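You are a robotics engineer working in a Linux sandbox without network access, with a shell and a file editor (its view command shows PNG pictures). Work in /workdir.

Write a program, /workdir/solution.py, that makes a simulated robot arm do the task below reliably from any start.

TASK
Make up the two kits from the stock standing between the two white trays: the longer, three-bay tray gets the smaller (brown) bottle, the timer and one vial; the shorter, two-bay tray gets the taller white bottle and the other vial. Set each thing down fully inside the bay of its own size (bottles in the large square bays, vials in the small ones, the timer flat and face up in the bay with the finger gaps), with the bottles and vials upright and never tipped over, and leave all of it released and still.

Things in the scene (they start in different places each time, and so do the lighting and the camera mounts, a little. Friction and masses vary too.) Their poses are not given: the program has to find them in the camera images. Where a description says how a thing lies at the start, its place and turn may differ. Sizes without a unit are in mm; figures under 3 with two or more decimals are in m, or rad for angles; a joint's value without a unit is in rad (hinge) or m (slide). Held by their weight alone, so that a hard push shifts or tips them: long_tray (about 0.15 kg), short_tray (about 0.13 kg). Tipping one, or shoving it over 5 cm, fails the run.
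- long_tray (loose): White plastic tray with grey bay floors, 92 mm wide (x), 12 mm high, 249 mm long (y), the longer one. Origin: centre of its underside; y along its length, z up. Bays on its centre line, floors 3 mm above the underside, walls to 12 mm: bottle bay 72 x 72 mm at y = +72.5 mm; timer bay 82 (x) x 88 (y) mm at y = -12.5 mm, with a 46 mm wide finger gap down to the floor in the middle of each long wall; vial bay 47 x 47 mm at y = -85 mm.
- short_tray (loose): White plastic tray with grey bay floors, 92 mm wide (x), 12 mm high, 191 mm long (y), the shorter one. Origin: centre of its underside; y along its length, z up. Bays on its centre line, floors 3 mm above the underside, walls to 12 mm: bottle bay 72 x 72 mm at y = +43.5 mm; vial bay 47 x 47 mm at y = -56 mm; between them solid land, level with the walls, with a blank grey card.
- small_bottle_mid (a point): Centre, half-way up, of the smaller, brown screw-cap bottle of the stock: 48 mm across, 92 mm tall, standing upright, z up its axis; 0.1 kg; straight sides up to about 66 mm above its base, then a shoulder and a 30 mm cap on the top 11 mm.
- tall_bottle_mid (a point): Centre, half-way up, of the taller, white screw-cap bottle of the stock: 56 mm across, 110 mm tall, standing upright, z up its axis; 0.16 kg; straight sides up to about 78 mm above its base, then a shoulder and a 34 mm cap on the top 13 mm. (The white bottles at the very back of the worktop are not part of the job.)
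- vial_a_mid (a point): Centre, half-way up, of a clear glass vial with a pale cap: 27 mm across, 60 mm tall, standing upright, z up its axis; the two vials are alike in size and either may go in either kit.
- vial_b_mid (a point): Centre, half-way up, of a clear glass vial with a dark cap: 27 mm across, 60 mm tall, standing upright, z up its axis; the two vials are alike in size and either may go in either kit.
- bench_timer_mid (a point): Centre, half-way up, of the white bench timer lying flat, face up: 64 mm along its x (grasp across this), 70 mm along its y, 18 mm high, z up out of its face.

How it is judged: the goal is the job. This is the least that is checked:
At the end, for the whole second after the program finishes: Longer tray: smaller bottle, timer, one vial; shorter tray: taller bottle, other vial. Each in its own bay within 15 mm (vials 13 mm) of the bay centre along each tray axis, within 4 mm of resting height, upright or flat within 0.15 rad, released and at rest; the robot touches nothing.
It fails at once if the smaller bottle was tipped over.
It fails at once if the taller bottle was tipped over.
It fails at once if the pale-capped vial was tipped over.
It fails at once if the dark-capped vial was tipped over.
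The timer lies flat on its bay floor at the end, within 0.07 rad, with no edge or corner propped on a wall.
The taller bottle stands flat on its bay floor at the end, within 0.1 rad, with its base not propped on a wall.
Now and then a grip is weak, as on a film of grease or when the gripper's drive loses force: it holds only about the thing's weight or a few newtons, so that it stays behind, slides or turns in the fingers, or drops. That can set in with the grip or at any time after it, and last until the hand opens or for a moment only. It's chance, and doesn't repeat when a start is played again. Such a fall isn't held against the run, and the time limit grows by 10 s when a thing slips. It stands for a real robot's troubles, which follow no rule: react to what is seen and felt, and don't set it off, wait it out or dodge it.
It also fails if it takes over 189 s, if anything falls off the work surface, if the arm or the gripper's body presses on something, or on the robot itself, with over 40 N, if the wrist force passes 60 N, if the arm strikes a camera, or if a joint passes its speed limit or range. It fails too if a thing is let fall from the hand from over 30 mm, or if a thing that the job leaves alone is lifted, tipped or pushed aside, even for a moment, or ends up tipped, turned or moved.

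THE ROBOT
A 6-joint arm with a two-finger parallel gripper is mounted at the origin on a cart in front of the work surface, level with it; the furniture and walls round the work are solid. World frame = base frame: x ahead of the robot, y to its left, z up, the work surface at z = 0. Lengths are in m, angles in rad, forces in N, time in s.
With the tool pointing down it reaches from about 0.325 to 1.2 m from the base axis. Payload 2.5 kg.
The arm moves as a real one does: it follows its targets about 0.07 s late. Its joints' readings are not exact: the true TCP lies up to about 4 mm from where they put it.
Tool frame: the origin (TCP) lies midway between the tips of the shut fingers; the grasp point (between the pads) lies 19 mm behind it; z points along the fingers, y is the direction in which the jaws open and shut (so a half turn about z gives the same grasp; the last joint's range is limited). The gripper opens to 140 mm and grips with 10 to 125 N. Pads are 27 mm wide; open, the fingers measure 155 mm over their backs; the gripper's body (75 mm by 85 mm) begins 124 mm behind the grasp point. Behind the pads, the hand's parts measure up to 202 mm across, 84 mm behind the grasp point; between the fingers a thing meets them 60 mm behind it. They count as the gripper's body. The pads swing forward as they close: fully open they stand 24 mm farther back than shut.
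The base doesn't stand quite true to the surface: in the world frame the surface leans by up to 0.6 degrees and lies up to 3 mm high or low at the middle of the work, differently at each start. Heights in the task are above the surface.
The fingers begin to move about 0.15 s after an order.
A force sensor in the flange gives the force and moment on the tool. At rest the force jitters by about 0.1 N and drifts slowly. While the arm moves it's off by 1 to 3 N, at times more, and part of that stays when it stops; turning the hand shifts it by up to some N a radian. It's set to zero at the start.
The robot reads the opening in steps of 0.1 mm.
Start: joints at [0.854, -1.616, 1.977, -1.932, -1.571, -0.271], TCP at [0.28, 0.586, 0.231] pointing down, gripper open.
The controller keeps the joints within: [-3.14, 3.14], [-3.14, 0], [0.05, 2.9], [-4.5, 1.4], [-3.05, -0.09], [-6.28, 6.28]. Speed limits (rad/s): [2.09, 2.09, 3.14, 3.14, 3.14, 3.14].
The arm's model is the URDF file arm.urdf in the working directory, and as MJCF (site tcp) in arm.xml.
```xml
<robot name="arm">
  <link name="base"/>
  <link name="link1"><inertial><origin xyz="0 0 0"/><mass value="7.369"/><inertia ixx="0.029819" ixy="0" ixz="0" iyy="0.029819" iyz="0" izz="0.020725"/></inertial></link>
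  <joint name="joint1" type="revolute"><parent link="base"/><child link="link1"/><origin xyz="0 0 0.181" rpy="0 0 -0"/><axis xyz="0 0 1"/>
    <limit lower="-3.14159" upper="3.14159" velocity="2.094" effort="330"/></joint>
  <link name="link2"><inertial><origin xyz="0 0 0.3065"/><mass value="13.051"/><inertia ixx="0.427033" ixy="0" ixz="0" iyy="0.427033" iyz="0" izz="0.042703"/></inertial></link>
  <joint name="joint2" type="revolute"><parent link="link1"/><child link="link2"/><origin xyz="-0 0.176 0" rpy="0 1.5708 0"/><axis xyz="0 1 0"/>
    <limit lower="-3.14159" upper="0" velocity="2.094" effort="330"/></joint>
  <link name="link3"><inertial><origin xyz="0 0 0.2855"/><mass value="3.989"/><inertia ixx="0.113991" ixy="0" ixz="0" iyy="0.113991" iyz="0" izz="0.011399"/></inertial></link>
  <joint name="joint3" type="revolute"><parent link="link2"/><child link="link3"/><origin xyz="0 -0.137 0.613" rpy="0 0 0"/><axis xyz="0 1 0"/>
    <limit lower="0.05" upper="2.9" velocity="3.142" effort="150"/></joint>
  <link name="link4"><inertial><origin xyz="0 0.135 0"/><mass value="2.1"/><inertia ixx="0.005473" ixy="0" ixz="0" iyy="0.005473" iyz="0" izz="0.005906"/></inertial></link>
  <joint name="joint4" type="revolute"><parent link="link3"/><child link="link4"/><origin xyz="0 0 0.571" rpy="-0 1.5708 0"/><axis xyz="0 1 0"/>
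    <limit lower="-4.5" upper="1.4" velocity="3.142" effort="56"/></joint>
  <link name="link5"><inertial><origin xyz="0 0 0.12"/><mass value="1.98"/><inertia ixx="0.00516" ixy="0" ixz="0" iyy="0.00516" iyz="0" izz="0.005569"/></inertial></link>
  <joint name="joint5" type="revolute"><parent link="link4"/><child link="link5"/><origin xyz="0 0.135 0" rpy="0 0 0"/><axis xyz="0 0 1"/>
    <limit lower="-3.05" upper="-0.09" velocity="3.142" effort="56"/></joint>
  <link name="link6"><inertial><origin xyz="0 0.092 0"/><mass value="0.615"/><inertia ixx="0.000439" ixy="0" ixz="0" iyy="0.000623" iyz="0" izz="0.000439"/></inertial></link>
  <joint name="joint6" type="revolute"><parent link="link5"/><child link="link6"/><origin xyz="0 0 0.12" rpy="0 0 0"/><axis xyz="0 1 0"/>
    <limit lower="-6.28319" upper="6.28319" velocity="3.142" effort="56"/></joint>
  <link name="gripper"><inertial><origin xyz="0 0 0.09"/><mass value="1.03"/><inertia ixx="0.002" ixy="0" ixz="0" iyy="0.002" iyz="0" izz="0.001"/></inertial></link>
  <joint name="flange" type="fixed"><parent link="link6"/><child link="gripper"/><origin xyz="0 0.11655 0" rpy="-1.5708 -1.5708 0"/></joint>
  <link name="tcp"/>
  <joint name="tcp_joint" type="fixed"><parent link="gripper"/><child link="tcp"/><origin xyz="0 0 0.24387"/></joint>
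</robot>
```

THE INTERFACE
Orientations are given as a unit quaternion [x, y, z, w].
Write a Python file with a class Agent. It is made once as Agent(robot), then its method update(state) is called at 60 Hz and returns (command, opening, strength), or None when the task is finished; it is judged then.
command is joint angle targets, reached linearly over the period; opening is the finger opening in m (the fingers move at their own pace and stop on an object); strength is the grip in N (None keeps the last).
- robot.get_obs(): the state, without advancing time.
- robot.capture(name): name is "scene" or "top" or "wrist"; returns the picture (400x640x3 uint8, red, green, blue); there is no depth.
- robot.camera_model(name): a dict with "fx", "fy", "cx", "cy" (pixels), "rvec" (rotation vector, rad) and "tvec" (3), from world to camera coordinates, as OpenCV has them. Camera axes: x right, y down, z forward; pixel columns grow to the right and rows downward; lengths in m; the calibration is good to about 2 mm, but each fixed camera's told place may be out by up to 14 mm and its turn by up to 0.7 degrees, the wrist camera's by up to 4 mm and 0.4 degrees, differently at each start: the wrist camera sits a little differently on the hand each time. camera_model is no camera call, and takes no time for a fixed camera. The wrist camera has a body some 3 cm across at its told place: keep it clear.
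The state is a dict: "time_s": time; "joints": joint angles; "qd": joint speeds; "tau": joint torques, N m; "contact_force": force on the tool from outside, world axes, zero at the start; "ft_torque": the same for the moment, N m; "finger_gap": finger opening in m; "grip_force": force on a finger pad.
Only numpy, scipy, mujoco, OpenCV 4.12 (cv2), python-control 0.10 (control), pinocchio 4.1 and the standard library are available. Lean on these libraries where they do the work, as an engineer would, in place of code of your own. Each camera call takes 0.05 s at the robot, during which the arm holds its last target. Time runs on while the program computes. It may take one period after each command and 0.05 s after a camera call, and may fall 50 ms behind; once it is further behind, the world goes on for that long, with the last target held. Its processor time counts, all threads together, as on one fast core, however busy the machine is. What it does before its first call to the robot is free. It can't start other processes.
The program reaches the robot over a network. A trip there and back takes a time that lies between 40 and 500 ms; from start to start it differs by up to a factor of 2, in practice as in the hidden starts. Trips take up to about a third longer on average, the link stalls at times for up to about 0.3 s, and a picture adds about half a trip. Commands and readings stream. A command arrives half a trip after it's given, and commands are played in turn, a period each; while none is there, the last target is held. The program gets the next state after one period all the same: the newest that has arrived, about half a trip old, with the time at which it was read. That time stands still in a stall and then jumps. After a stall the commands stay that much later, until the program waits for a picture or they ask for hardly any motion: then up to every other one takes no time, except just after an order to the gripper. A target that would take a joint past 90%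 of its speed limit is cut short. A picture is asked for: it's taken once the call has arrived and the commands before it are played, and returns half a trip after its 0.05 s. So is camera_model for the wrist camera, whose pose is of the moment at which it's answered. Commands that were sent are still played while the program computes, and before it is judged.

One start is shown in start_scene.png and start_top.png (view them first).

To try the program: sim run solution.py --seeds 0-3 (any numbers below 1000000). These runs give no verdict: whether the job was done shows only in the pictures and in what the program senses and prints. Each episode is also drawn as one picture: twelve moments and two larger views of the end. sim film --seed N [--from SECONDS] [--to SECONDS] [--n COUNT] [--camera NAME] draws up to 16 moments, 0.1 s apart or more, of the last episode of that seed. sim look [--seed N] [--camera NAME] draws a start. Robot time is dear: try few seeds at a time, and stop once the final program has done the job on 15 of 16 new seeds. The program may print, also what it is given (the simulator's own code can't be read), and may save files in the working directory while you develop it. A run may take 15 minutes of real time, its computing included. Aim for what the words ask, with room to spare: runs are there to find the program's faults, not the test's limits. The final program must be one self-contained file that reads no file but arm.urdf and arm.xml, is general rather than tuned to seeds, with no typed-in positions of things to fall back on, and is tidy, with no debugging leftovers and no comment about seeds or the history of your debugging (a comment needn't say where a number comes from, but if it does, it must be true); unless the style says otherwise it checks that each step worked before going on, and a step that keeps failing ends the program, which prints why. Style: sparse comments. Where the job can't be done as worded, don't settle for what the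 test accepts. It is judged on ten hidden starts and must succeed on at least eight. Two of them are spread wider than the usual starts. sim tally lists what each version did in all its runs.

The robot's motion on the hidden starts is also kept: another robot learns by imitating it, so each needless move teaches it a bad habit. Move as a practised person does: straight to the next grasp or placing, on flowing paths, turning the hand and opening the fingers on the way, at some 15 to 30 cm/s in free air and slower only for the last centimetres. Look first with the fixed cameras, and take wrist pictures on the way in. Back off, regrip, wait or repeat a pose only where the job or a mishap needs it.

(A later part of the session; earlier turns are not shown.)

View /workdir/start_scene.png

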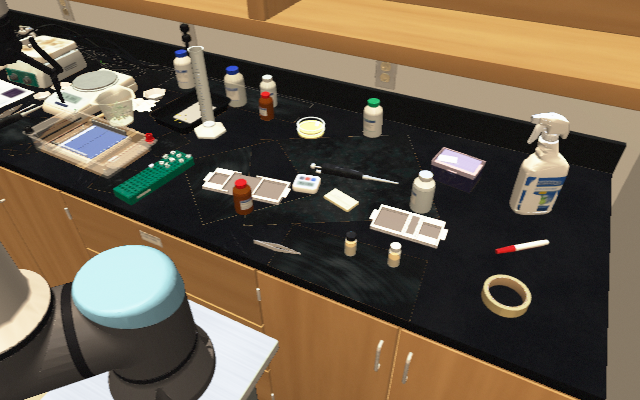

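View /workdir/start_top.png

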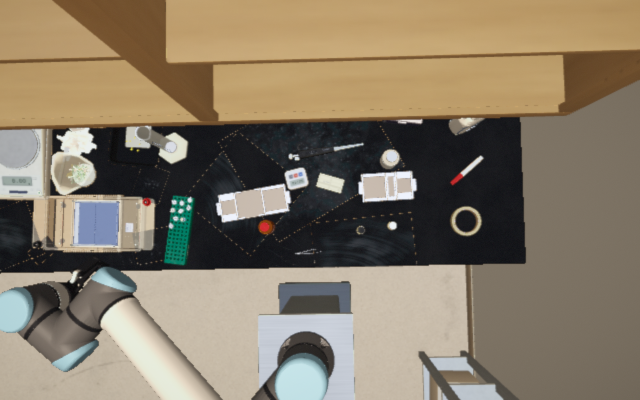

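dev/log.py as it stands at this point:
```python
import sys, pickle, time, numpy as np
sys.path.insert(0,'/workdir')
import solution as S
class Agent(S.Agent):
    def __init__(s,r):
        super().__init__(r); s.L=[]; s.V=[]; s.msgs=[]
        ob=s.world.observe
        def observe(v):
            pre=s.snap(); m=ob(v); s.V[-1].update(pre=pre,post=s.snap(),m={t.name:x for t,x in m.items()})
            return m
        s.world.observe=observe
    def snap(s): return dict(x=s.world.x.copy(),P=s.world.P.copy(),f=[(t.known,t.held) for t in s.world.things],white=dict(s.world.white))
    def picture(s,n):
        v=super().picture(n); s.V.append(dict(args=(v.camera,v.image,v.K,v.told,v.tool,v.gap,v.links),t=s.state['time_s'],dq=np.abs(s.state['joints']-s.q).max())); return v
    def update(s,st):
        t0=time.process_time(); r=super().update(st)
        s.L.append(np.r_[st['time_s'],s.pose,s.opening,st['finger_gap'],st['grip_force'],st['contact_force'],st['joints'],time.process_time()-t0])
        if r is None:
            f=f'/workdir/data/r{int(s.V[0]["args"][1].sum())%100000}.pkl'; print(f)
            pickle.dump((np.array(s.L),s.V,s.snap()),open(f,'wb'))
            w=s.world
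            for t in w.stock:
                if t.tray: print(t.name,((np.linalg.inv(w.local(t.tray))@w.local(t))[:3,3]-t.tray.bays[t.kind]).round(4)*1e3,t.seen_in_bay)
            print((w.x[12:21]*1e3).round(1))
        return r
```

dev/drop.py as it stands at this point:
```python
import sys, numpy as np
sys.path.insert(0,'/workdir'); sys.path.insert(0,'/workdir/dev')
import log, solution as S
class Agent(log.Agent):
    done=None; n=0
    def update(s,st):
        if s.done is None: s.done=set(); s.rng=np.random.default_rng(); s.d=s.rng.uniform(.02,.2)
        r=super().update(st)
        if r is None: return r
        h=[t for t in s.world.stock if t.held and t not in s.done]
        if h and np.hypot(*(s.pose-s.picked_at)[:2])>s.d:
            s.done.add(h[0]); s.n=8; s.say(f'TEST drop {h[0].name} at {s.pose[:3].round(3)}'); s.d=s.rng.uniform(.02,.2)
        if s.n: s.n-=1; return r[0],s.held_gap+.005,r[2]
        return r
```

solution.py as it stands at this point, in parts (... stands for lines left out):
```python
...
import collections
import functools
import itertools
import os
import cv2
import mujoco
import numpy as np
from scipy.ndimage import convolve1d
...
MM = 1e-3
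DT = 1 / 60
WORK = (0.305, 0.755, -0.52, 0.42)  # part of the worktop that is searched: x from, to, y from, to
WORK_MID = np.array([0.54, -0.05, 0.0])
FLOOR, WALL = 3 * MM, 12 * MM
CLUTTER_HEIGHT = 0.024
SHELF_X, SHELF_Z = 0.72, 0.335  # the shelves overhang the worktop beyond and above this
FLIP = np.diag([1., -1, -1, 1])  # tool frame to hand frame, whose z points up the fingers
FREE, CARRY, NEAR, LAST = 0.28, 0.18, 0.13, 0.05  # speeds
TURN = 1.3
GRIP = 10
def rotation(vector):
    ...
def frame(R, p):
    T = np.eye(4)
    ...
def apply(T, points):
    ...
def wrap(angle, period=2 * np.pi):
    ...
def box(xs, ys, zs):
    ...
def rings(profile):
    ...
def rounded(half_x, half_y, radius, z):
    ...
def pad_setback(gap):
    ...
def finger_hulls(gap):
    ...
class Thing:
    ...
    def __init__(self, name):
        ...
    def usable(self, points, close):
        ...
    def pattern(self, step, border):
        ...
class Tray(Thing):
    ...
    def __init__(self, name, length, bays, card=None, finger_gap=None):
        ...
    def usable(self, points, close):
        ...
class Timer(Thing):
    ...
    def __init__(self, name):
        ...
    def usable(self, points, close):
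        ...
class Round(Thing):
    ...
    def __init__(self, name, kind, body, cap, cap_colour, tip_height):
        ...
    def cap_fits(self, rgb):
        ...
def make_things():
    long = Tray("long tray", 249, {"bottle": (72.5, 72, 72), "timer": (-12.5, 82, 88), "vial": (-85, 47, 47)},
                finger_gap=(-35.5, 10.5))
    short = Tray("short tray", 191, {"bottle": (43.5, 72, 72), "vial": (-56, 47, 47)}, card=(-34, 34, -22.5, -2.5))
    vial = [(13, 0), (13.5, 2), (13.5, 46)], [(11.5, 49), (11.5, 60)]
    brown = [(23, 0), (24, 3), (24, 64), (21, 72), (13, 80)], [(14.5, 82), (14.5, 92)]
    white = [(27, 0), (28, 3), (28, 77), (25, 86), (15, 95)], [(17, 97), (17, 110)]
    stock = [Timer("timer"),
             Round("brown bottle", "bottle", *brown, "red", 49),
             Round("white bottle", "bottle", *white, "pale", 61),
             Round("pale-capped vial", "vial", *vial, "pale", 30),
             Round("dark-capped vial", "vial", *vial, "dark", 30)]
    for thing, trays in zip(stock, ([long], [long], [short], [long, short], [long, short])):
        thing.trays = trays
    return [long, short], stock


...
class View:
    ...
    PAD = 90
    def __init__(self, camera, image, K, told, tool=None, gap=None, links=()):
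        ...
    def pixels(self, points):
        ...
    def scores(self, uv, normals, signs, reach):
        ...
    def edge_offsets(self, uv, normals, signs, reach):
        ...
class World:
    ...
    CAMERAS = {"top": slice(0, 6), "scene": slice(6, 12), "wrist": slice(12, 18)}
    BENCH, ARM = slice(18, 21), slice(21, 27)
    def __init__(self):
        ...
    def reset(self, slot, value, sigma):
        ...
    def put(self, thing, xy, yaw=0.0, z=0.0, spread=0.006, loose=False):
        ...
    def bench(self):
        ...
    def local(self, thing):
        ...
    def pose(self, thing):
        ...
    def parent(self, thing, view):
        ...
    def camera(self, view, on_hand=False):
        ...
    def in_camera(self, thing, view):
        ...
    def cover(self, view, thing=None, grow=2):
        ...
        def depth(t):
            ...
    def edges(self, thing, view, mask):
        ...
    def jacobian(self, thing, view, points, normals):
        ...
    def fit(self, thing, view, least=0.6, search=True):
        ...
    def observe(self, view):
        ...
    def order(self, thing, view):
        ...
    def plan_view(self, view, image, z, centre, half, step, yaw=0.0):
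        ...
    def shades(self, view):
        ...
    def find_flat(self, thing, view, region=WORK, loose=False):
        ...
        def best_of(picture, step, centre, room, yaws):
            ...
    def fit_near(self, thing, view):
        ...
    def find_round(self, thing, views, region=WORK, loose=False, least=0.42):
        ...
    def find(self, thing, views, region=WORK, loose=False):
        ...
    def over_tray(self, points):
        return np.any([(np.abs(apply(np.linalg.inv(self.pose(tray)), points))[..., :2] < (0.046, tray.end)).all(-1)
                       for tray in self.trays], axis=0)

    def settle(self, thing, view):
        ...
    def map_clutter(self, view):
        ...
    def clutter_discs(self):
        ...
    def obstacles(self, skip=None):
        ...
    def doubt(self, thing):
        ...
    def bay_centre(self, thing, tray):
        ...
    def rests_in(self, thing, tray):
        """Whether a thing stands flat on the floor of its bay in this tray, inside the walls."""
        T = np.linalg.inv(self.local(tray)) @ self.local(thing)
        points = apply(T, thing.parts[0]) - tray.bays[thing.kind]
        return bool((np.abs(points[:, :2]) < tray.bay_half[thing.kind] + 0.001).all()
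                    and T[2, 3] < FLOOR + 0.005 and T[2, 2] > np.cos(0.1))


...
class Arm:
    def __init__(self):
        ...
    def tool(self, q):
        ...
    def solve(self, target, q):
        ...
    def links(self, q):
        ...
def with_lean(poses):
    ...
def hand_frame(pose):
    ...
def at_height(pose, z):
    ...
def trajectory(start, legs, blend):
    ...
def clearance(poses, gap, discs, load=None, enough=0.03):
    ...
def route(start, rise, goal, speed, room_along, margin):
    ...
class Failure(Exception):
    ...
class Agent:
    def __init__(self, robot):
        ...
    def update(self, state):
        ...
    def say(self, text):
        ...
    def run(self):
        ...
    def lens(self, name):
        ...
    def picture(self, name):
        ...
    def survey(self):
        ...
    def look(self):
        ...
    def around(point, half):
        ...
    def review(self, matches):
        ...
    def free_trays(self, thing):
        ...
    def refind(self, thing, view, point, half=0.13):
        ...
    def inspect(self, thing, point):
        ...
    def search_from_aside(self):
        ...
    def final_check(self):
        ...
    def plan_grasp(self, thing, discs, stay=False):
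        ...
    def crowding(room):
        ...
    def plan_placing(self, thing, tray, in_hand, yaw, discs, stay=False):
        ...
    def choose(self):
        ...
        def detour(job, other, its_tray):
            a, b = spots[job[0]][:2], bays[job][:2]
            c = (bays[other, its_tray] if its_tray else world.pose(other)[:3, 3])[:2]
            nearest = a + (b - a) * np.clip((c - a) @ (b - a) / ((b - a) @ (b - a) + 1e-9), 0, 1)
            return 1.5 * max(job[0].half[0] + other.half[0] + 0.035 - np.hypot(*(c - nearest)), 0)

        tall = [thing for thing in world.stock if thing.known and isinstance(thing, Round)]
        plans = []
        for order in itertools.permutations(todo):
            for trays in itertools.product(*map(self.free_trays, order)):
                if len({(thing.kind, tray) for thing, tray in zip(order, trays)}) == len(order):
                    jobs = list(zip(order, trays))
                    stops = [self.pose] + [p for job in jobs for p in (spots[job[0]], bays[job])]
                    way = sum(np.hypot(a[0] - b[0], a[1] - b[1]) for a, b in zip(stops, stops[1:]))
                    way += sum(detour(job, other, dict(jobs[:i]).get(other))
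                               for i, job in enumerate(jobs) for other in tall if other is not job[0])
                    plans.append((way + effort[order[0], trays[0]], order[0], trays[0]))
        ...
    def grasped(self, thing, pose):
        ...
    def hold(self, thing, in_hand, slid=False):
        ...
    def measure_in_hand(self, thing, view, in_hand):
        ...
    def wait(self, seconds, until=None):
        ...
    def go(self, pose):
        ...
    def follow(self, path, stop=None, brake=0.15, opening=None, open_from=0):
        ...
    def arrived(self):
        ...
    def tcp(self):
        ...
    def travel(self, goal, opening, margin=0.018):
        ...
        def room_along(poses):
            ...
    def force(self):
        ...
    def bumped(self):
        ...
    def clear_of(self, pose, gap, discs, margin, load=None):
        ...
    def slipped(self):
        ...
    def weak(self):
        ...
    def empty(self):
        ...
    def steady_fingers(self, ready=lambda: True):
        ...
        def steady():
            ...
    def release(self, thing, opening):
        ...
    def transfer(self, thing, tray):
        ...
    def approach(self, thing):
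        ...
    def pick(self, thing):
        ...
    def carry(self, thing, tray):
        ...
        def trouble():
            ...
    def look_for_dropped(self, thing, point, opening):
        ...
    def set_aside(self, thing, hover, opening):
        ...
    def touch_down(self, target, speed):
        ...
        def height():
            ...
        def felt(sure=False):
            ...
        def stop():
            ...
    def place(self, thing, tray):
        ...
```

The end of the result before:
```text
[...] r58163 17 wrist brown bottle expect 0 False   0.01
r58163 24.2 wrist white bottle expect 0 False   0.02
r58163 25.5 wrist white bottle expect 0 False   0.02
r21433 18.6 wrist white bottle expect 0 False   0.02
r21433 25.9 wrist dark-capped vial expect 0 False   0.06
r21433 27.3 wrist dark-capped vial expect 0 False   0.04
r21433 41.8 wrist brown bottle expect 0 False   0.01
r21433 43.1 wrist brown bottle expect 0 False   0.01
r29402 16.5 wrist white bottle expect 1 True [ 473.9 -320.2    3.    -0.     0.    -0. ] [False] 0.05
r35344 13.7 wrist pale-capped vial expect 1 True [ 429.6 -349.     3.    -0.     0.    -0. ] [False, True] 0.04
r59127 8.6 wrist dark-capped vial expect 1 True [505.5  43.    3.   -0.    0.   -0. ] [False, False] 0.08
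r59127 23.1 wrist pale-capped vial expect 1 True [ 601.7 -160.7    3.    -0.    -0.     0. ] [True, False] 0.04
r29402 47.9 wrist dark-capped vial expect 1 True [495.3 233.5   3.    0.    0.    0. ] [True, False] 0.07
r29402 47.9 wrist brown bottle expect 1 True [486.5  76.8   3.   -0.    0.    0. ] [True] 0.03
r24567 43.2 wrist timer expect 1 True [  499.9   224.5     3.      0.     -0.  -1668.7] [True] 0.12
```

```bash
cd /workdir; sed -i 's/< (0.046, tray.end))/< (0.046, tray.end * MM))/; s/tray.bay_half\[thing.kind\] + 0.001)/tray.bay_half[thing.kind])/' solution.py
cat > dev/drop.py <<'E'
import sys, numpy as np
sys.path.insert(0,'/workdir'); sys.path.insert(0,'/workdir/dev')
import log, solution as S
class Agent(log.Agent):
    done=None; n=0; fake=False
    def update(s,st):
        if s.done is None: s.done=set(); s.rng=np.random.default_rng(); s.d=s.rng.uniform(.02,.1)
        if s.fake: st=dict(st,grip_force=min(st['grip_force'],2))
        r=super().update(st)
        if r is None: return r
        if not any(t.held for t in s.world.stock): s.fake=False
        h=[t for t in s.world.stock if t.held and t not in s.done]
        if h and np.hypot(*(s.pose-s.picked_at)[:2])>(s.d if h[0].name!='brown bottle' else -1):
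            s.done.add(h[0]); s.d=s.rng.uniform(.02,.1)
            if h[0].kind=='timer': s.n=8; s.say(f'TEST drop {h[0].name} at {s.pose[:3].round(3)}')
            elif h[0].name[0]!='p': s.fake=True; s.say(f'TEST weak {h[0].name} at {s.pose[:3].round(3)}')
        if s.n: s.n-=1; return r[0],s.held_gap+.005,r[2]
        return r
E
sim run dev/drop.py --seeds 13,24
```

```text
seed 13: ran (76.62 s, 1.56 s of it while the program computed)
  peaks (forces smoothed over 0.04 s; joint_speed as a share of its limit): {'wrist_N': 15.09, 'joint_speed': 0.28}
  printed:
       9.2 s  the pale-capped vial stands in the short tray
      12.8 s  TEST weak brown bottle at [ 0.477 -0.065  0.046]
      13.0 s  the grip on the brown bottle has given way
      18.4 s  the grip on the brown bottle has given way
      26.5 s  the brown bottle stands in the long tray
      30.4 s  TEST weak dark-capped vial at [ 0.538 -0.284  0.065]
      30.6 s  the grip on the dark-capped vial has given way
      39.5 s  the dark-capped vial stands in the long tray
      43.7 s  the grip on the white bottle has given way
      48.1 s  TEST weak white bottle at [ 0.454 -0.12   0.113]
      48.2 s  the grip on the white bottle has given way
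      60.0 s  the white bottle stands in the short tray
      64.4 s  TEST drop timer at [ 0.536 -0.049  0.04 ]
      65.3 s  the grip on the timer has given way
      73.2 s  the timer stands in the long tray
      75.1 s  both kits are made up
    /workdir/data/r58163.pkl
    timer [-0.7  0.2  0. ] True
    brown bottle [-0.5  0.5  0. ] True
    white bottle [-0.6  0.9  0. ] True
    pale-capped vial [ 0.3 -0.1 -0. ] True
    dark-capped vial [-0.9  0.3  0. ] True
    [ 6.3 -2.7  0.2  3.1  1.8 -0.6  3.1  7.2 -2.5]
seed 24: ran (70.11 s, 1.81 s of it while the program computed)
  peaks (forces smoothed over 0.04 s; joint_speed as a share of its limit): {'wrist_N': 18.94, 'joint_speed': 0.37}
  printed:
       7.3 s  TEST drop timer at [ 0.579 -0.084  0.04 ]
       8.0 s  the grip on the timer has given way
      12.6 s  TEST weak brown bottle at [ 0.471 -0.124  0.045]
      12.8 s  the grip on the brown bottle has given way
      21.3 s  the brown bottle stands in the long tray
      26.0 s  TEST weak white bottle at [ 0.396 -0.147  0.112]
      26.2 s  the grip on the white bottle has given way
      38.4 s  the white bottle stands in the short tray
      45.5 s  the pale-capped vial stands in the short tray
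      49.2 s  TEST weak dark-capped vial at [ 0.503 -0.     0.066]
      49.6 s  the grip on the dark-capped vial has given way
      58.8 s  the dark-capped vial stands in the long tray
      66.7 s  the timer stands in the long tray
      68.7 s  both kits are made up
    /workdir/data/r21433.pkl
    timer [-0.   0.6  0.1] True
    brown bottle [-0.3  0.6  0.1] True
    white bottle [-0.1  2.1  0. ] True
    pale-capped vial [0.1 0.1 0. ] True
    dark-capped vial [-0.  -0.1  0.1] True
    [ 4.5 -1.7 -1.2 -2.6 -1.5  0.3  8.4  2.  -2.4]
seed 13 drawn, picture: /workdir/pics/film_14_13.png
seed 24 drawn, picture: /workdir/pics/film_14_24.png
2 run
```

```bash
cd /workdir; sed -i 's/plans.append((way + effort\[order\[0\], trays\[0\]\], order\[0\], trays\[0\]))/way -= 0.2 * (order[0] is self.just_seen)\n                    plans.append((way + effort[order[0], trays[0]], order[0], trays[0]))/' solution.py; sed -n '150,470p' solution.py; awk 'length>120{print FILENAME": "FNR}' solution.py
```

```bash
cd /workdir; sim run dev/log.py --seeds 100-105 | grep -v "stands in"
```

```text
        return points[:, 2] > (0.017 if close else -1)


class Round(Thing):
    """body and cap are (radius, height) profiles in mm."""
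    outline_sign = 0

    def __init__(self, name, kind, body, cap, cap_colour, tip_height):
        super().__init__(name)
        self.kind, self.cap_colour = kind, cap_colour
        self.parts = [rings(body), rings(cap)]
        self.half, self.height = np.full(2, body[1][0] * MM), cap[-1][1] * MM
        self.tip_height = tip_height * MM
        self.carry_height = self.height - self.tip_height + 4 * MM
        self.discs = np.array([[0, 0, body[-1][1], body[1][0]], [0, 0, cap[-1][1], cap[-1][0]]]) * MM

    def cap_fits(self, rgb):
        r, g, b = np.moveaxis(rgb, -1, 0)
        return {"red": (r - g > 0.3) & (r > 0.5), "pale": (b > 0.55) & (g > 0.6), "dark": r < 0.35}[self.cap_colour]


def make_things():
    long = Tray("long tray", 249, {"bottle": (72.5, 72, 72), "timer": (-12.5, 82, 88), "vial": (-85, 47, 47)},
                finger_gap=(-35.5, 10.5))
    short = Tray("short tray", 191, {"bottle": (43.5, 72, 72), "vial": (-56, 47, 47)}, card=(-34, 34, -22.5, -2.5))
    vial = [(13, 0), (13.5, 2), (13.5, 46)], [(11.5, 49), (11.5, 60)]
    brown = [(23, 0), (24, 3), (24, 64), (21, 72), (13, 80)], [(14.5, 82), (14.5, 92)]
    white = [(27, 0), (28, 3), (28, 77), (25, 86), (15, 95)], [(17, 97), (17, 110)]
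    stock = [Timer("timer"),
             Round("brown bottle", "bottle", *brown, "red", 49),
             Round("white bottle", "bottle", *white, "pale", 61),
             Round("pale-capped vial", "vial", *vial, "pale", 30),
             Round("dark-capped vial", "vial", *vial, "dark", 30)]
    for thing, trays in zip(stock, ([long], [long], [short], [long, short], [long, short])):
        thing.trays = trays
    return [long, short], stock


# ---------------------------------------------------------------- vision

class View:
    """One picture with its told camera pose and the edge maps that models are matched against."""
    PAD = 90

    def __init__(self, camera, image, K, told, tool=None, gap=None, links=()):
        self.camera, self.image, self.K, self.told = camera, image, K, told
        self.tool, self.gap, self.links = tool, gap, links
        self.smooth = cv2.GaussianBlur(image.astype(np.float32), (0, 0), 0.9 if camera == "wrist" else 0.5)
        gx, gy = (cv2.Sobel(self.smooth, cv2.CV_32F, i, 1 - i, scale=1 / 8) for i in (1, 0))
        third = np.full((1, 3), 1 / 3)
        xx, yy, xy, gx, gy = (cv2.transform(m, third) for m in (gx * gx, gy * gy, gx * gy, gx, gy))
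        power = xx + yy + 16
        size = np.sqrt(power)
        maps = cv2.merge([(xx - yy) / power, 2 * xy / power, gx / size, gy / size])
        self.maps = cv2.copyMakeBorder(maps, *[self.PAD] * 4, cv2.BORDER_CONSTANT)

    def pixels(self, points):
        return points[:, :2] / np.maximum(points[:, 2:], 0.01) * np.diag(self.K)[:2] + self.K[:2, 2]

    def scores(self, uv, normals, signs, reach):
        """Mean agreement of the model's edge directions with the picture's, for each shift up to reach pixels."""
        nx, ny = normals.T
        free = signs == 0
        weights = np.c_[free * (nx * nx - ny * ny), free * 2 * nx * ny, -signs * nx, -signs * ny].astype(np.float32)
        total = np.zeros((2 * reach + 1, 2 * reach + 1), np.float32)
        for (u, v), w in zip(np.round(uv).astype(int) + self.PAD - reach, weights):
            total += cv2.transform(self.maps[v:v + 2 * reach + 1, u:u + 2 * reach + 1], w[None])
        return total / len(uv)

    def edge_offsets(self, uv, normals, signs, reach):
        """Distance along each normal to the best edge nearby, NaN where there is none."""
        t = np.arange(-reach - 1, reach + 1.01, 0.5)
        grid = (uv[:, None] + t[:, None] * normals[:, None]).astype(np.float32)
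        profile = cv2.remap(self.smooth, grid, None, cv2.INTER_LINEAR, borderMode=cv2.BORDER_REPLICATE)
        slope = profile[:, 2:] - profile[:, :-2]
        strength = np.where(signs[:, None] == 0, np.sqrt((slope ** 2).mean(2)), -signs[:, None] * slope.mean(2))
        left, mid, right = strength[:, :-2], strength[:, 1:-1], strength[:, 2:]
        t = t[2:-2]
        merit = np.where((mid >= left) & (mid > right) & (mid > 5), np.sqrt(np.abs(mid)), 0) * np.exp(-(t / reach) ** 2)
        at = np.arange(len(uv)), merit.argmax(1)
        shift = 0.25 * (left[at] - right[at]) / np.minimum(left[at] - 2 * mid[at] + right[at], -1e-6)
        return np.where(merit[at] > 0, t[at[1]] + shift, np.nan)


class World:
    """Kalman estimate of the things' poses together with the errors of the cameras, the arm and the worktop."""
    CAMERAS = {"top": slice(0, 6), "scene": slice(6, 12), "wrist": slice(12, 18)}
    BENCH, ARM = slice(18, 21), slice(21, 27)

    def __init__(self):
        self.trays, self.stock = make_things()
        self.things = self.trays + self.stock
        for i, thing in enumerate(self.things):
            thing.slot = slice(27 + 6 * i, 33 + 6 * i)
        fixed = [.007] * 3 + [.008] * 3
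        sigma = fixed * 2 + [.004] * 3 + [.002] * 3 + [.006, .006, .003] + [1e-4] * (6 + 6 * len(self.things))
        self.x, self.P = np.zeros(len(sigma)), np.diag(np.square(sigma))
        self.white = {}
        self.clutter = None

    def reset(self, slot, value, sigma):
        self.x[slot] = value
        self.P[slot], self.P[:, slot] = 0, 0
        self.P[slot, slot] = np.diag(np.square(sigma))

    def put(self, thing, xy, yaw=0.0, z=0.0, spread=0.006, loose=False):
        """Restart a thing's estimate; loose allows for it resting on something else."""
        rest = (.002, .06, .06) if loose else (1e-4, 1e-4, 1e-4)
        turn = 1e-4 if isinstance(thing, Round) else 0.06
        self.reset(thing.slot, [*xy, z, 0, 0, yaw], [spread, spread, *rest, turn])
        thing.known, thing.held = True, False

    def bench(self):
        a, b, z = self.x[self.BENCH]
        R = rotation([a, b, 0])
        return frame(R, WORK_MID + [0, 0, z] - R @ WORK_MID)

    def local(self, thing):
        s = self.x[thing.slot]
        return frame(rotation([s[3], s[4], 0]) @ rotation([0, 0, s[5]]), s[:3])

    def pose(self, thing):
        """Pose of a standing thing, in the frame in which the arm's readings were right at the last wrist picture."""
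        T = self.bench() @ self.local(thing)
        T[:3, 3] -= self.x[self.ARM][3:]
        return T

    def parent(self, thing, view):
        return view.tool @ FLIP if thing.held else self.bench()

    def camera(self, view, on_hand=False):
        """World to camera; the arm's error is left out for what is carried by the hand."""
        d = self.x[self.CAMERAS[view.camera]]
        T = frame(rotation(d[:3]), d[3:]) @ view.told
        if view.camera == "wrist" and not on_hand:
            d, tcp = self.x[self.ARM], view.tool[:3, 3]
            R = rotation(-d[:3])
            T = T @ frame(R, tcp - R @ tcp - d[3:])
        return T

    def in_camera(self, thing, view):
        return self.camera(view, thing.held) @ self.parent(thing, view) @ self.local(thing)

    def cover(self, view, thing=None, grow=2):
        """Mask of the robot and of the things in front of thing (of all things, without one)."""
        def depth(t):
            eye = np.linalg.inv(self.in_camera(t, view))[:2, 3]
            return -1 if t.held else np.hypot(*eye) if isinstance(t, Round) else 10 if isinstance(t, Timer) else 20

        mask = np.zeros(view.image.shape[:2], np.uint8)
        limit = depth(thing) if thing else np.inf
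        shapes = [(apply(self.in_camera(t, view), part), grow) for t in self.things
                  if t.known and t is not thing and depth(t) < limit for part in t.parts]
        if view.camera == "wrist":
            T = self.camera(view, True) @ view.tool
            shapes += [(apply(T, part), 2 if thing and thing.held else 7) for part in finger_hulls(view.gap)]
        for a, b, radius in view.links:
            corners = box(*[(-radius, radius)] * 3)
            shapes.append((apply(self.camera(view), np.vstack([a + corners, b + corners])), 1))
        for points, margin in shapes:
            hull = cv2.convexHull(np.round(view.pixels(points)).astype(np.int32))
            cv2.fillConvexPoly(mask, hull, 1)
            cv2.polylines(mask, [hull], True, 1, 2 * margin)
        return mask

    def edges(self, thing, view, mask):
        """Visible edge points: in the thing's frame, in pixels, their normals and contrast signs, and the share seen."""
        T = self.in_camera(thing, view)
        found, front, close = [], None, view.camera == "wrist"
        for part in reversed(thing.parts):
            uv = view.pixels(apply(T, part))
            ring = cv2.convexHull(uv.astype(np.float32), returnPoints=False).ravel()
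            ring = np.r_[ring, ring[0]]
            step = np.diff(uv[ring], axis=0)
            length = np.hypot(*step.T) + 1e-9
            run = np.r_[0, np.cumsum(length)]
            count = int(np.clip(run[-1] / 2, 8, 90 if isinstance(thing, Tray) else 48))
            s = (np.arange(count) + 0.5) * run[-1] / count
            i = np.searchsorted(run, s) - 1
            points = part[ring[i]] + (part[ring[i + 1]] - part[ring[i]]) * ((s - run[i]) / length[i])[:, None]
            keep = thing.usable(points, close)
            if front is not None:
                keep &= [cv2.pointPolygonTest(front, tuple(p), True) < -1 for p in view.pixels(apply(T, points))]
            front = uv[ring[:-1]].astype(np.float32)
            normals = step[i, ::-1] * (1, -1) / length[i, None]
            found.append((points[keep], normals[keep], np.full(keep.sum(), thing.outline_sign)))
        if close:
            eye = np.linalg.inv(T)[:3, 3]
            for (x0, x1, y0, y1), sunk in thing.marks:
                corners = np.array([[x0, y0], [x1, y0], [x1, y1], [x0, y1], [x0, y0]]) * MM
                for a, b in zip(corners, corners[1:]):
                    length = np.hypot(*(b - a))
                    inward = np.array([a[1] - b[1], b[0] - a[0], 0]) / length
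                    if sunk and inward[:2] @ (eye[:2] - a) > 0.02:
                        continue
                    s = np.linspace(0.2, 0.8, 2 + int(length / 0.012))[:, None]
                    points = np.c_[a + s * (b - a), np.full(len(s), thing.height)]
                    p, q, r = view.pixels(apply(T, np.array([points[0], points[-1], points[0] + inward * MM])))
                    normal = (q - p)[::-1] * (1, -1) / (np.hypot(*(q - p)) + 1e-9)
                    points = points[thing.usable(points, close)]
                    found.append((points, np.tile(normal * np.sign(normal @ (r - p)), (len(points), 1)),
                                  np.ones(len(points))))
        points, normals, signs = (np.concatenate(column) for column in zip(*found))
        uv = view.pixels(apply(T, points))
        u, v = np.round(uv).astype(int).T
        seen = (u > 3) & (v > 3) & (u < mask.shape[1] - 4) & (v < mask.shape[0] - 4)
        seen[seen] = mask[v[seen], u[seen]] == 0
        return points[seen], uv[seen], normals[seen], signs[seen], seen.mean()

    def jacobian(self, thing, view, points, normals):
        camera, parent, local = self.camera(view, thing.held), self.parent(thing, view), self.local(thing)
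        in_parent = apply(local, points)
        in_world = apply(parent, in_parent)
        c = apply(camera, in_world)
        g = normals * np.diag(view.K)[:2] / c[:, 2:]
        g = np.c_[g, -(g * c[:, :2]).sum(1) / c[:, 2]]
        g_world = g @ camera[:3, :3]
        g_parent = g_world @ parent[:3, :3]
        J = np.zeros((len(points), len(self.x)))
        J[:, self.CAMERAS[view.camera]] = np.c_[np.cross(c, g), g]
        J[:, thing.slot] = np.c_[g_parent, np.cross(in_parent - local[:3, 3], g_parent)]
        if not thing.held:
            J[:, self.BENCH] = np.c_[np.cross(in_world - WORK_MID, g_world)[:, :2], g_world[:, 2]]
            if view.camera == "wrist":
                J[:, self.ARM] = -np.c_[np.cross(in_world - view.tool[:3, 3], g_world), g_world]
        return J

    def fit(self, thing, view, least=0.6, search=True):
        """Fit a thing's edges to a picture. Returns the share that match, or None if too little is in view.
        The estimate is only changed if that share reaches least."""
        mask = self.cover(view, thing)
        points, uv, normals, signs, share = self.edges(thing, view, mask)
        if share < (0.2 if isinstance(thing, Tray) else 0.4):
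            return None
        x0, P0 = self.x.copy(), self.P
        if search:
            G = self.jacobian(thing, view, np.tile(points.mean(0), (2, 1)), np.eye(2))
            spread = G @ P0 @ G.T + 2 * np.eye(2)
            reach = int(min(3.5 * np.sqrt(spread.diagonal().max()), View.PAD))
            shifts = np.stack(np.meshgrid(*[np.arange(-reach, reach + 1)] * 2), -1)
            merit = view.scores(uv, normals, signs, reach) - 0.012 * (shifts @ np.linalg.inv(spread) * shifts).sum(-1)
            self.x = x0 + P0 @ G.T @ np.linalg.solve(spread - 1.9 * np.eye(2), shifts.reshape(-1, 2)[merit.argmax()])
        information = np.linalg.inv(P0)
        matched, H = 0.0, information
        for reach in (5, 3, 2, 2) if view.camera == "wrist" else (3, 2, 2):
            points, uv, normals, signs, _ = self.edges(thing, view, mask)
            if len(points) < 7:
                matched = 0.0
                break
            offset = np.nan_to_num(view.edge_offsets(uv, normals, signs, reach), nan=99)
            J = self.jacobian(thing, view, points, normals)
            start, error = self.x, offset
            for _ in range(3):
                weight = (offset < 99) / (1 + (error / (0.4 * reach)) ** 2) ** 2
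                weight *= min(1, 25 / len(points)) / (0.6 if view.camera == "wrist" else 0.8) ** 2
                H = information + (J.T * weight) @ J
                self.x = x0 + np.linalg.solve(H, (J.T * weight) @ (offset + J @ (start - x0)))
                error = offset - J @ (self.x - start)
            matched = np.mean(np.abs(error) < 1.2)
        if matched >= least:
            self.P = np.linalg.inv(H)
            self.P = (self.P + self.P.T) / 2
        else:
            self.x = x0
        return matched

    def observe(self, view):
        """Update everything known that shows in a picture; returns each thing's match."""
        if view.camera == "wrist":
            self.reset(self.ARM, 0, [.001] * 3 + [.0006] * 3)
        matches = {}
        for thing in sorted((t for t in self.things if t.known), key=lambda t: self.order(t, view)):
            matches[thing] = self.fit(thing, view)
        return matches

    def order(self, thing, view):
        """Things in full view are fitted first, as they are the hardest to mistake."""
        return thing.held, -len(self.edges(thing, view, self.cover(view, thing))[0])

    def plan_view(self, view, image, z, centre, half, step, yaw=0.0):
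        """The picture as it lies on a level plane (rows along x, columns along y), and the map back to that plane."""
        c, s = np.cos(yaw), np.sin(yaw)
        rows, columns = (2 * np.asarray(half) / step).astype(int)
        A = np.array([[-s, c], [c, s]]) * step
        A = np.c_[A, centre - A @ [(columns - 1) / 2, (rows - 1) / 2]]
        H = view.K @ (self.camera(view) @ self.bench())[:3] @ np.vstack([A, [0, 0, z], [0, 0, 1]])
        return cv2.warpPerspective(image, H, (columns, rows), flags=cv2.WARP_INVERSE_MAP | cv2.INTER_LINEAR), A

    def shades(self, view):
        """The picture with the worktop near 0 and white near 1 in each channel."""
        if view.camera not in self.white:
            plan = self.plan_view(view, view.smooth, 0, WORK_MID[:2], (0.2, 0.45), 0.004)[0].reshape(-1, 3)
            self.white[view.camera] = np.percentile(plan, 99, axis=0)
        dark = np.percentile(view.smooth[::8, ::8].reshape(-1, 3), 10, axis=0)
        return cv2.transform(view.smooth, np.c_[np.eye(3), -dark] / (self.white[view.camera] - dark)[:, None])

    def find_flat(self, thing, view, region=WORK, loose=False):
        """Search a region for a tray or the timer by its pattern, at any turn."""
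        thing.known = False
        image = self.shades(view)
        if not loose:
            image[self.cover(view, grow=1) > 0] = 0
        grey = cv2.cvtColor(image, cv2.COLOR_RGB2GRAY)

        def best_of(picture, step, centre, room, yaws):
            pattern = thing.pattern(step, -0.007 if loose else thing.border)
            pattern = pattern if picture.ndim == 3 else cv2.cvtColor(pattern, cv2.COLOR_RGB2GRAY)
            size, results = np.array(pattern.shape[:2]), []
            for yaw in yaws:
                half = np.abs(rotation([0, 0, yaw])[:2, :2]) @ room + size * step / 2
                plan, A = self.plan_view(view, picture, thing.height, centre, half, step, yaw)
                error, _, at, _ = cv2.minMaxLoc(cv2.matchTemplate(plan, pattern, cv2.TM_SQDIFF))
                results.append((error / pattern.size, A @ [*(at + (size[::-1] - 1) / 2), 1], yaw))
            return sorted(results, key=lambda r: r[0])

        centre, room = np.mean(np.reshape(region, (2, 2)), 1), np.diff(np.reshape(region, (2, 2))).ravel() / 2
        yaws = np.radians(np.arange(0, 360, 7.5 if thing in self.trays else 15))
        rough = best_of(image, 0.003, centre, room, yaws) if loose else best_of(grey, 0.005, centre, room, yaws)
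        turns = np.arange(0, 360, 180 if thing in self.trays else 90)
        yaws = np.radians(np.add.outer(turns, [-5, -2.5, 0, 2.5, 5]).ravel())
        places = [r for i, r in enumerate(rough) if all(np.hypot(*(r[1] - o[1])) > 0.02 for o in rough[:i])][:2]
solution.py: 316
solution.py: 471
solution.py: 765
solution.py: 979
solution.py: 1145
solution.py: 1229
```

```text
seed 100: ran (46.49 s, 0.93 s of it while the program computed)
  peaks (forces smoothed over 0.04 s; joint_speed as a share of its limit): {'wrist_N': 23.62, 'joint_speed': 0.32}
  printed:
      45.0 s  both kits are made up
    /workdir/data/r51224.pkl
    timer [-1.  -0.4  0.1] True
    brown bottle [-1.2 -0.7  0.1] True
    white bottle [-0.6  0.8  0. ] True
    pale-capped vial [-0.1 -1.   0. ] True
    dark-capped vial [-0.  -0.5  0.1] True
    [ 0.9 -3.1  1.   0.8  0.5  2.4  0.4  8.6 -1.6]
seed 101: ran (52.22 s, 1.18 s of it while the program computed)
  peaks (forces smoothed over 0.04 s; joint_speed as a share of its limit): {'wrist_N': 21.72, 'joint_speed': 0.3}
  printed:
      28.3 s  the pale-capped vial did not come down as expected
      50.7 s  both kits are made up
    /workdir/data/r47551.pkl
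    timer [-0.4  0.6  0. ] True
    brown bottle [-0.9  0.3  0. ] True
    white bottle [1.  0.9 0. ] True
    pale-capped vial [-0.1 -1.9  0. ] True
    dark-capped vial [1.3 0.4 0. ] True
    [-1.8 -0.1 -1.3  0.7  1.1  1.  -0.9 -3.7 -3.3]
seed 102: ran (52.07 s, 1.34 s of it while the program computed)
  peaks (forces smoothed over 0.04 s; joint_speed as a share of its limit): {'wrist_N': 27.03, 'joint_speed': 0.31}
  printed:
       6.9 s  the grip on the dark-capped vial has given way
      50.6 s  both kits are made up
    /workdir/data/r72879.pkl
    timer [-0.1 -0.3  0.1] True
    brown bottle [-0.2 -0.5  0.1] True
    white bottle [-0.6  0.9  0. ] True
    pale-capped vial [-3.  -8.1  0.1] True
    dark-capped vial [ 0.3  0.2 -0. ] True
    [ 0.3 -1.  -1.8  0.3 -0.3  3.9  5.8  1.3 -4.2]
seed 103: ran (43.95 s, 0.88 s of it while the program computed)
  peaks (forces smoothed over 0.04 s; joint_speed as a share of its limit): {'wrist_N': 19.33, 'joint_speed': 0.3}
  printed:
      42.5 s  both kits are made up
    /workdir/data/r37486.pkl
    timer [0.1 0.7 0. ] True
    brown bottle [-0.8  0.9  0. ] True
    white bottle [ 0.5  1.1 -0. ] True
    pale-capped vial [ 0.9  0.2 -0. ] True
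    dark-capped vial [-0.3  0.6  0. ] True
    [-1.6 -1.5  2.5  2.6  0.4  0.8  1.6 -0.4 -5.5]
seed 104: ran (49.85 s, 1.19 s of it while the program computed)
  peaks (forces smoothed over 0.04 s; joint_speed as a share of its limit): {'wrist_N': 19.8, 'joint_speed': 0.36}
  printed:
      38.7 s  the grip on the timer has given way
      48.4 s  both kits are made up
    /workdir/data/r8300.pkl
    timer [-0.9 -0.4  0.1] True
    brown bottle [-0.9 -0.9  0.1] True
    white bottle [0.9 0.2 0. ] True
    pale-capped vial [-1.  -0.5  0. ] True
    dark-capped vial [-0.8  0.4 -0. ] True
    [ 3.6 -2.   0.9  0.   1.1  1.9  5.8  5.1 -1. ]
seed 105: ran (44.39 s, 1.06 s of it while the program computed)
  peaks (forces smoothed over 0.04 s; joint_speed as a share of its limit): {'wrist_N': 19.66, 'joint_speed': 0.29}
  printed:
      43.0 s  both kits are made up
    /workdir/data/r12938.pkl
    timer [-0.  -0.5  0.1] True
    brown bottle [-0.2  0.5  0. ] True
    white bottle [0.7 1.1 0. ] True
    pale-capped vial [0.7 0.1 0. ] True
    dark-capped vial [-0.7  0.3  0. ] True
    [ 1.5 -2.9 -7.4  4.1  1.9  0.2 -0.3  8.7 -0.4]
seed 100 drawn, picture: /workdir/pics/film_20_100.png
seed 101 drawn, picture: /workdir/pics/film_20_101.png
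seed 102 drawn, picture: /workdir/pics/film_20_102.png
seed 103 drawn, picture: /workdir/pics/film_20_103.png
seed 104 drawn, picture: /workdir/pics/film_20_104.png
seed 105 drawn, picture: /workdir/pics/film_20_105.png
6 run
```

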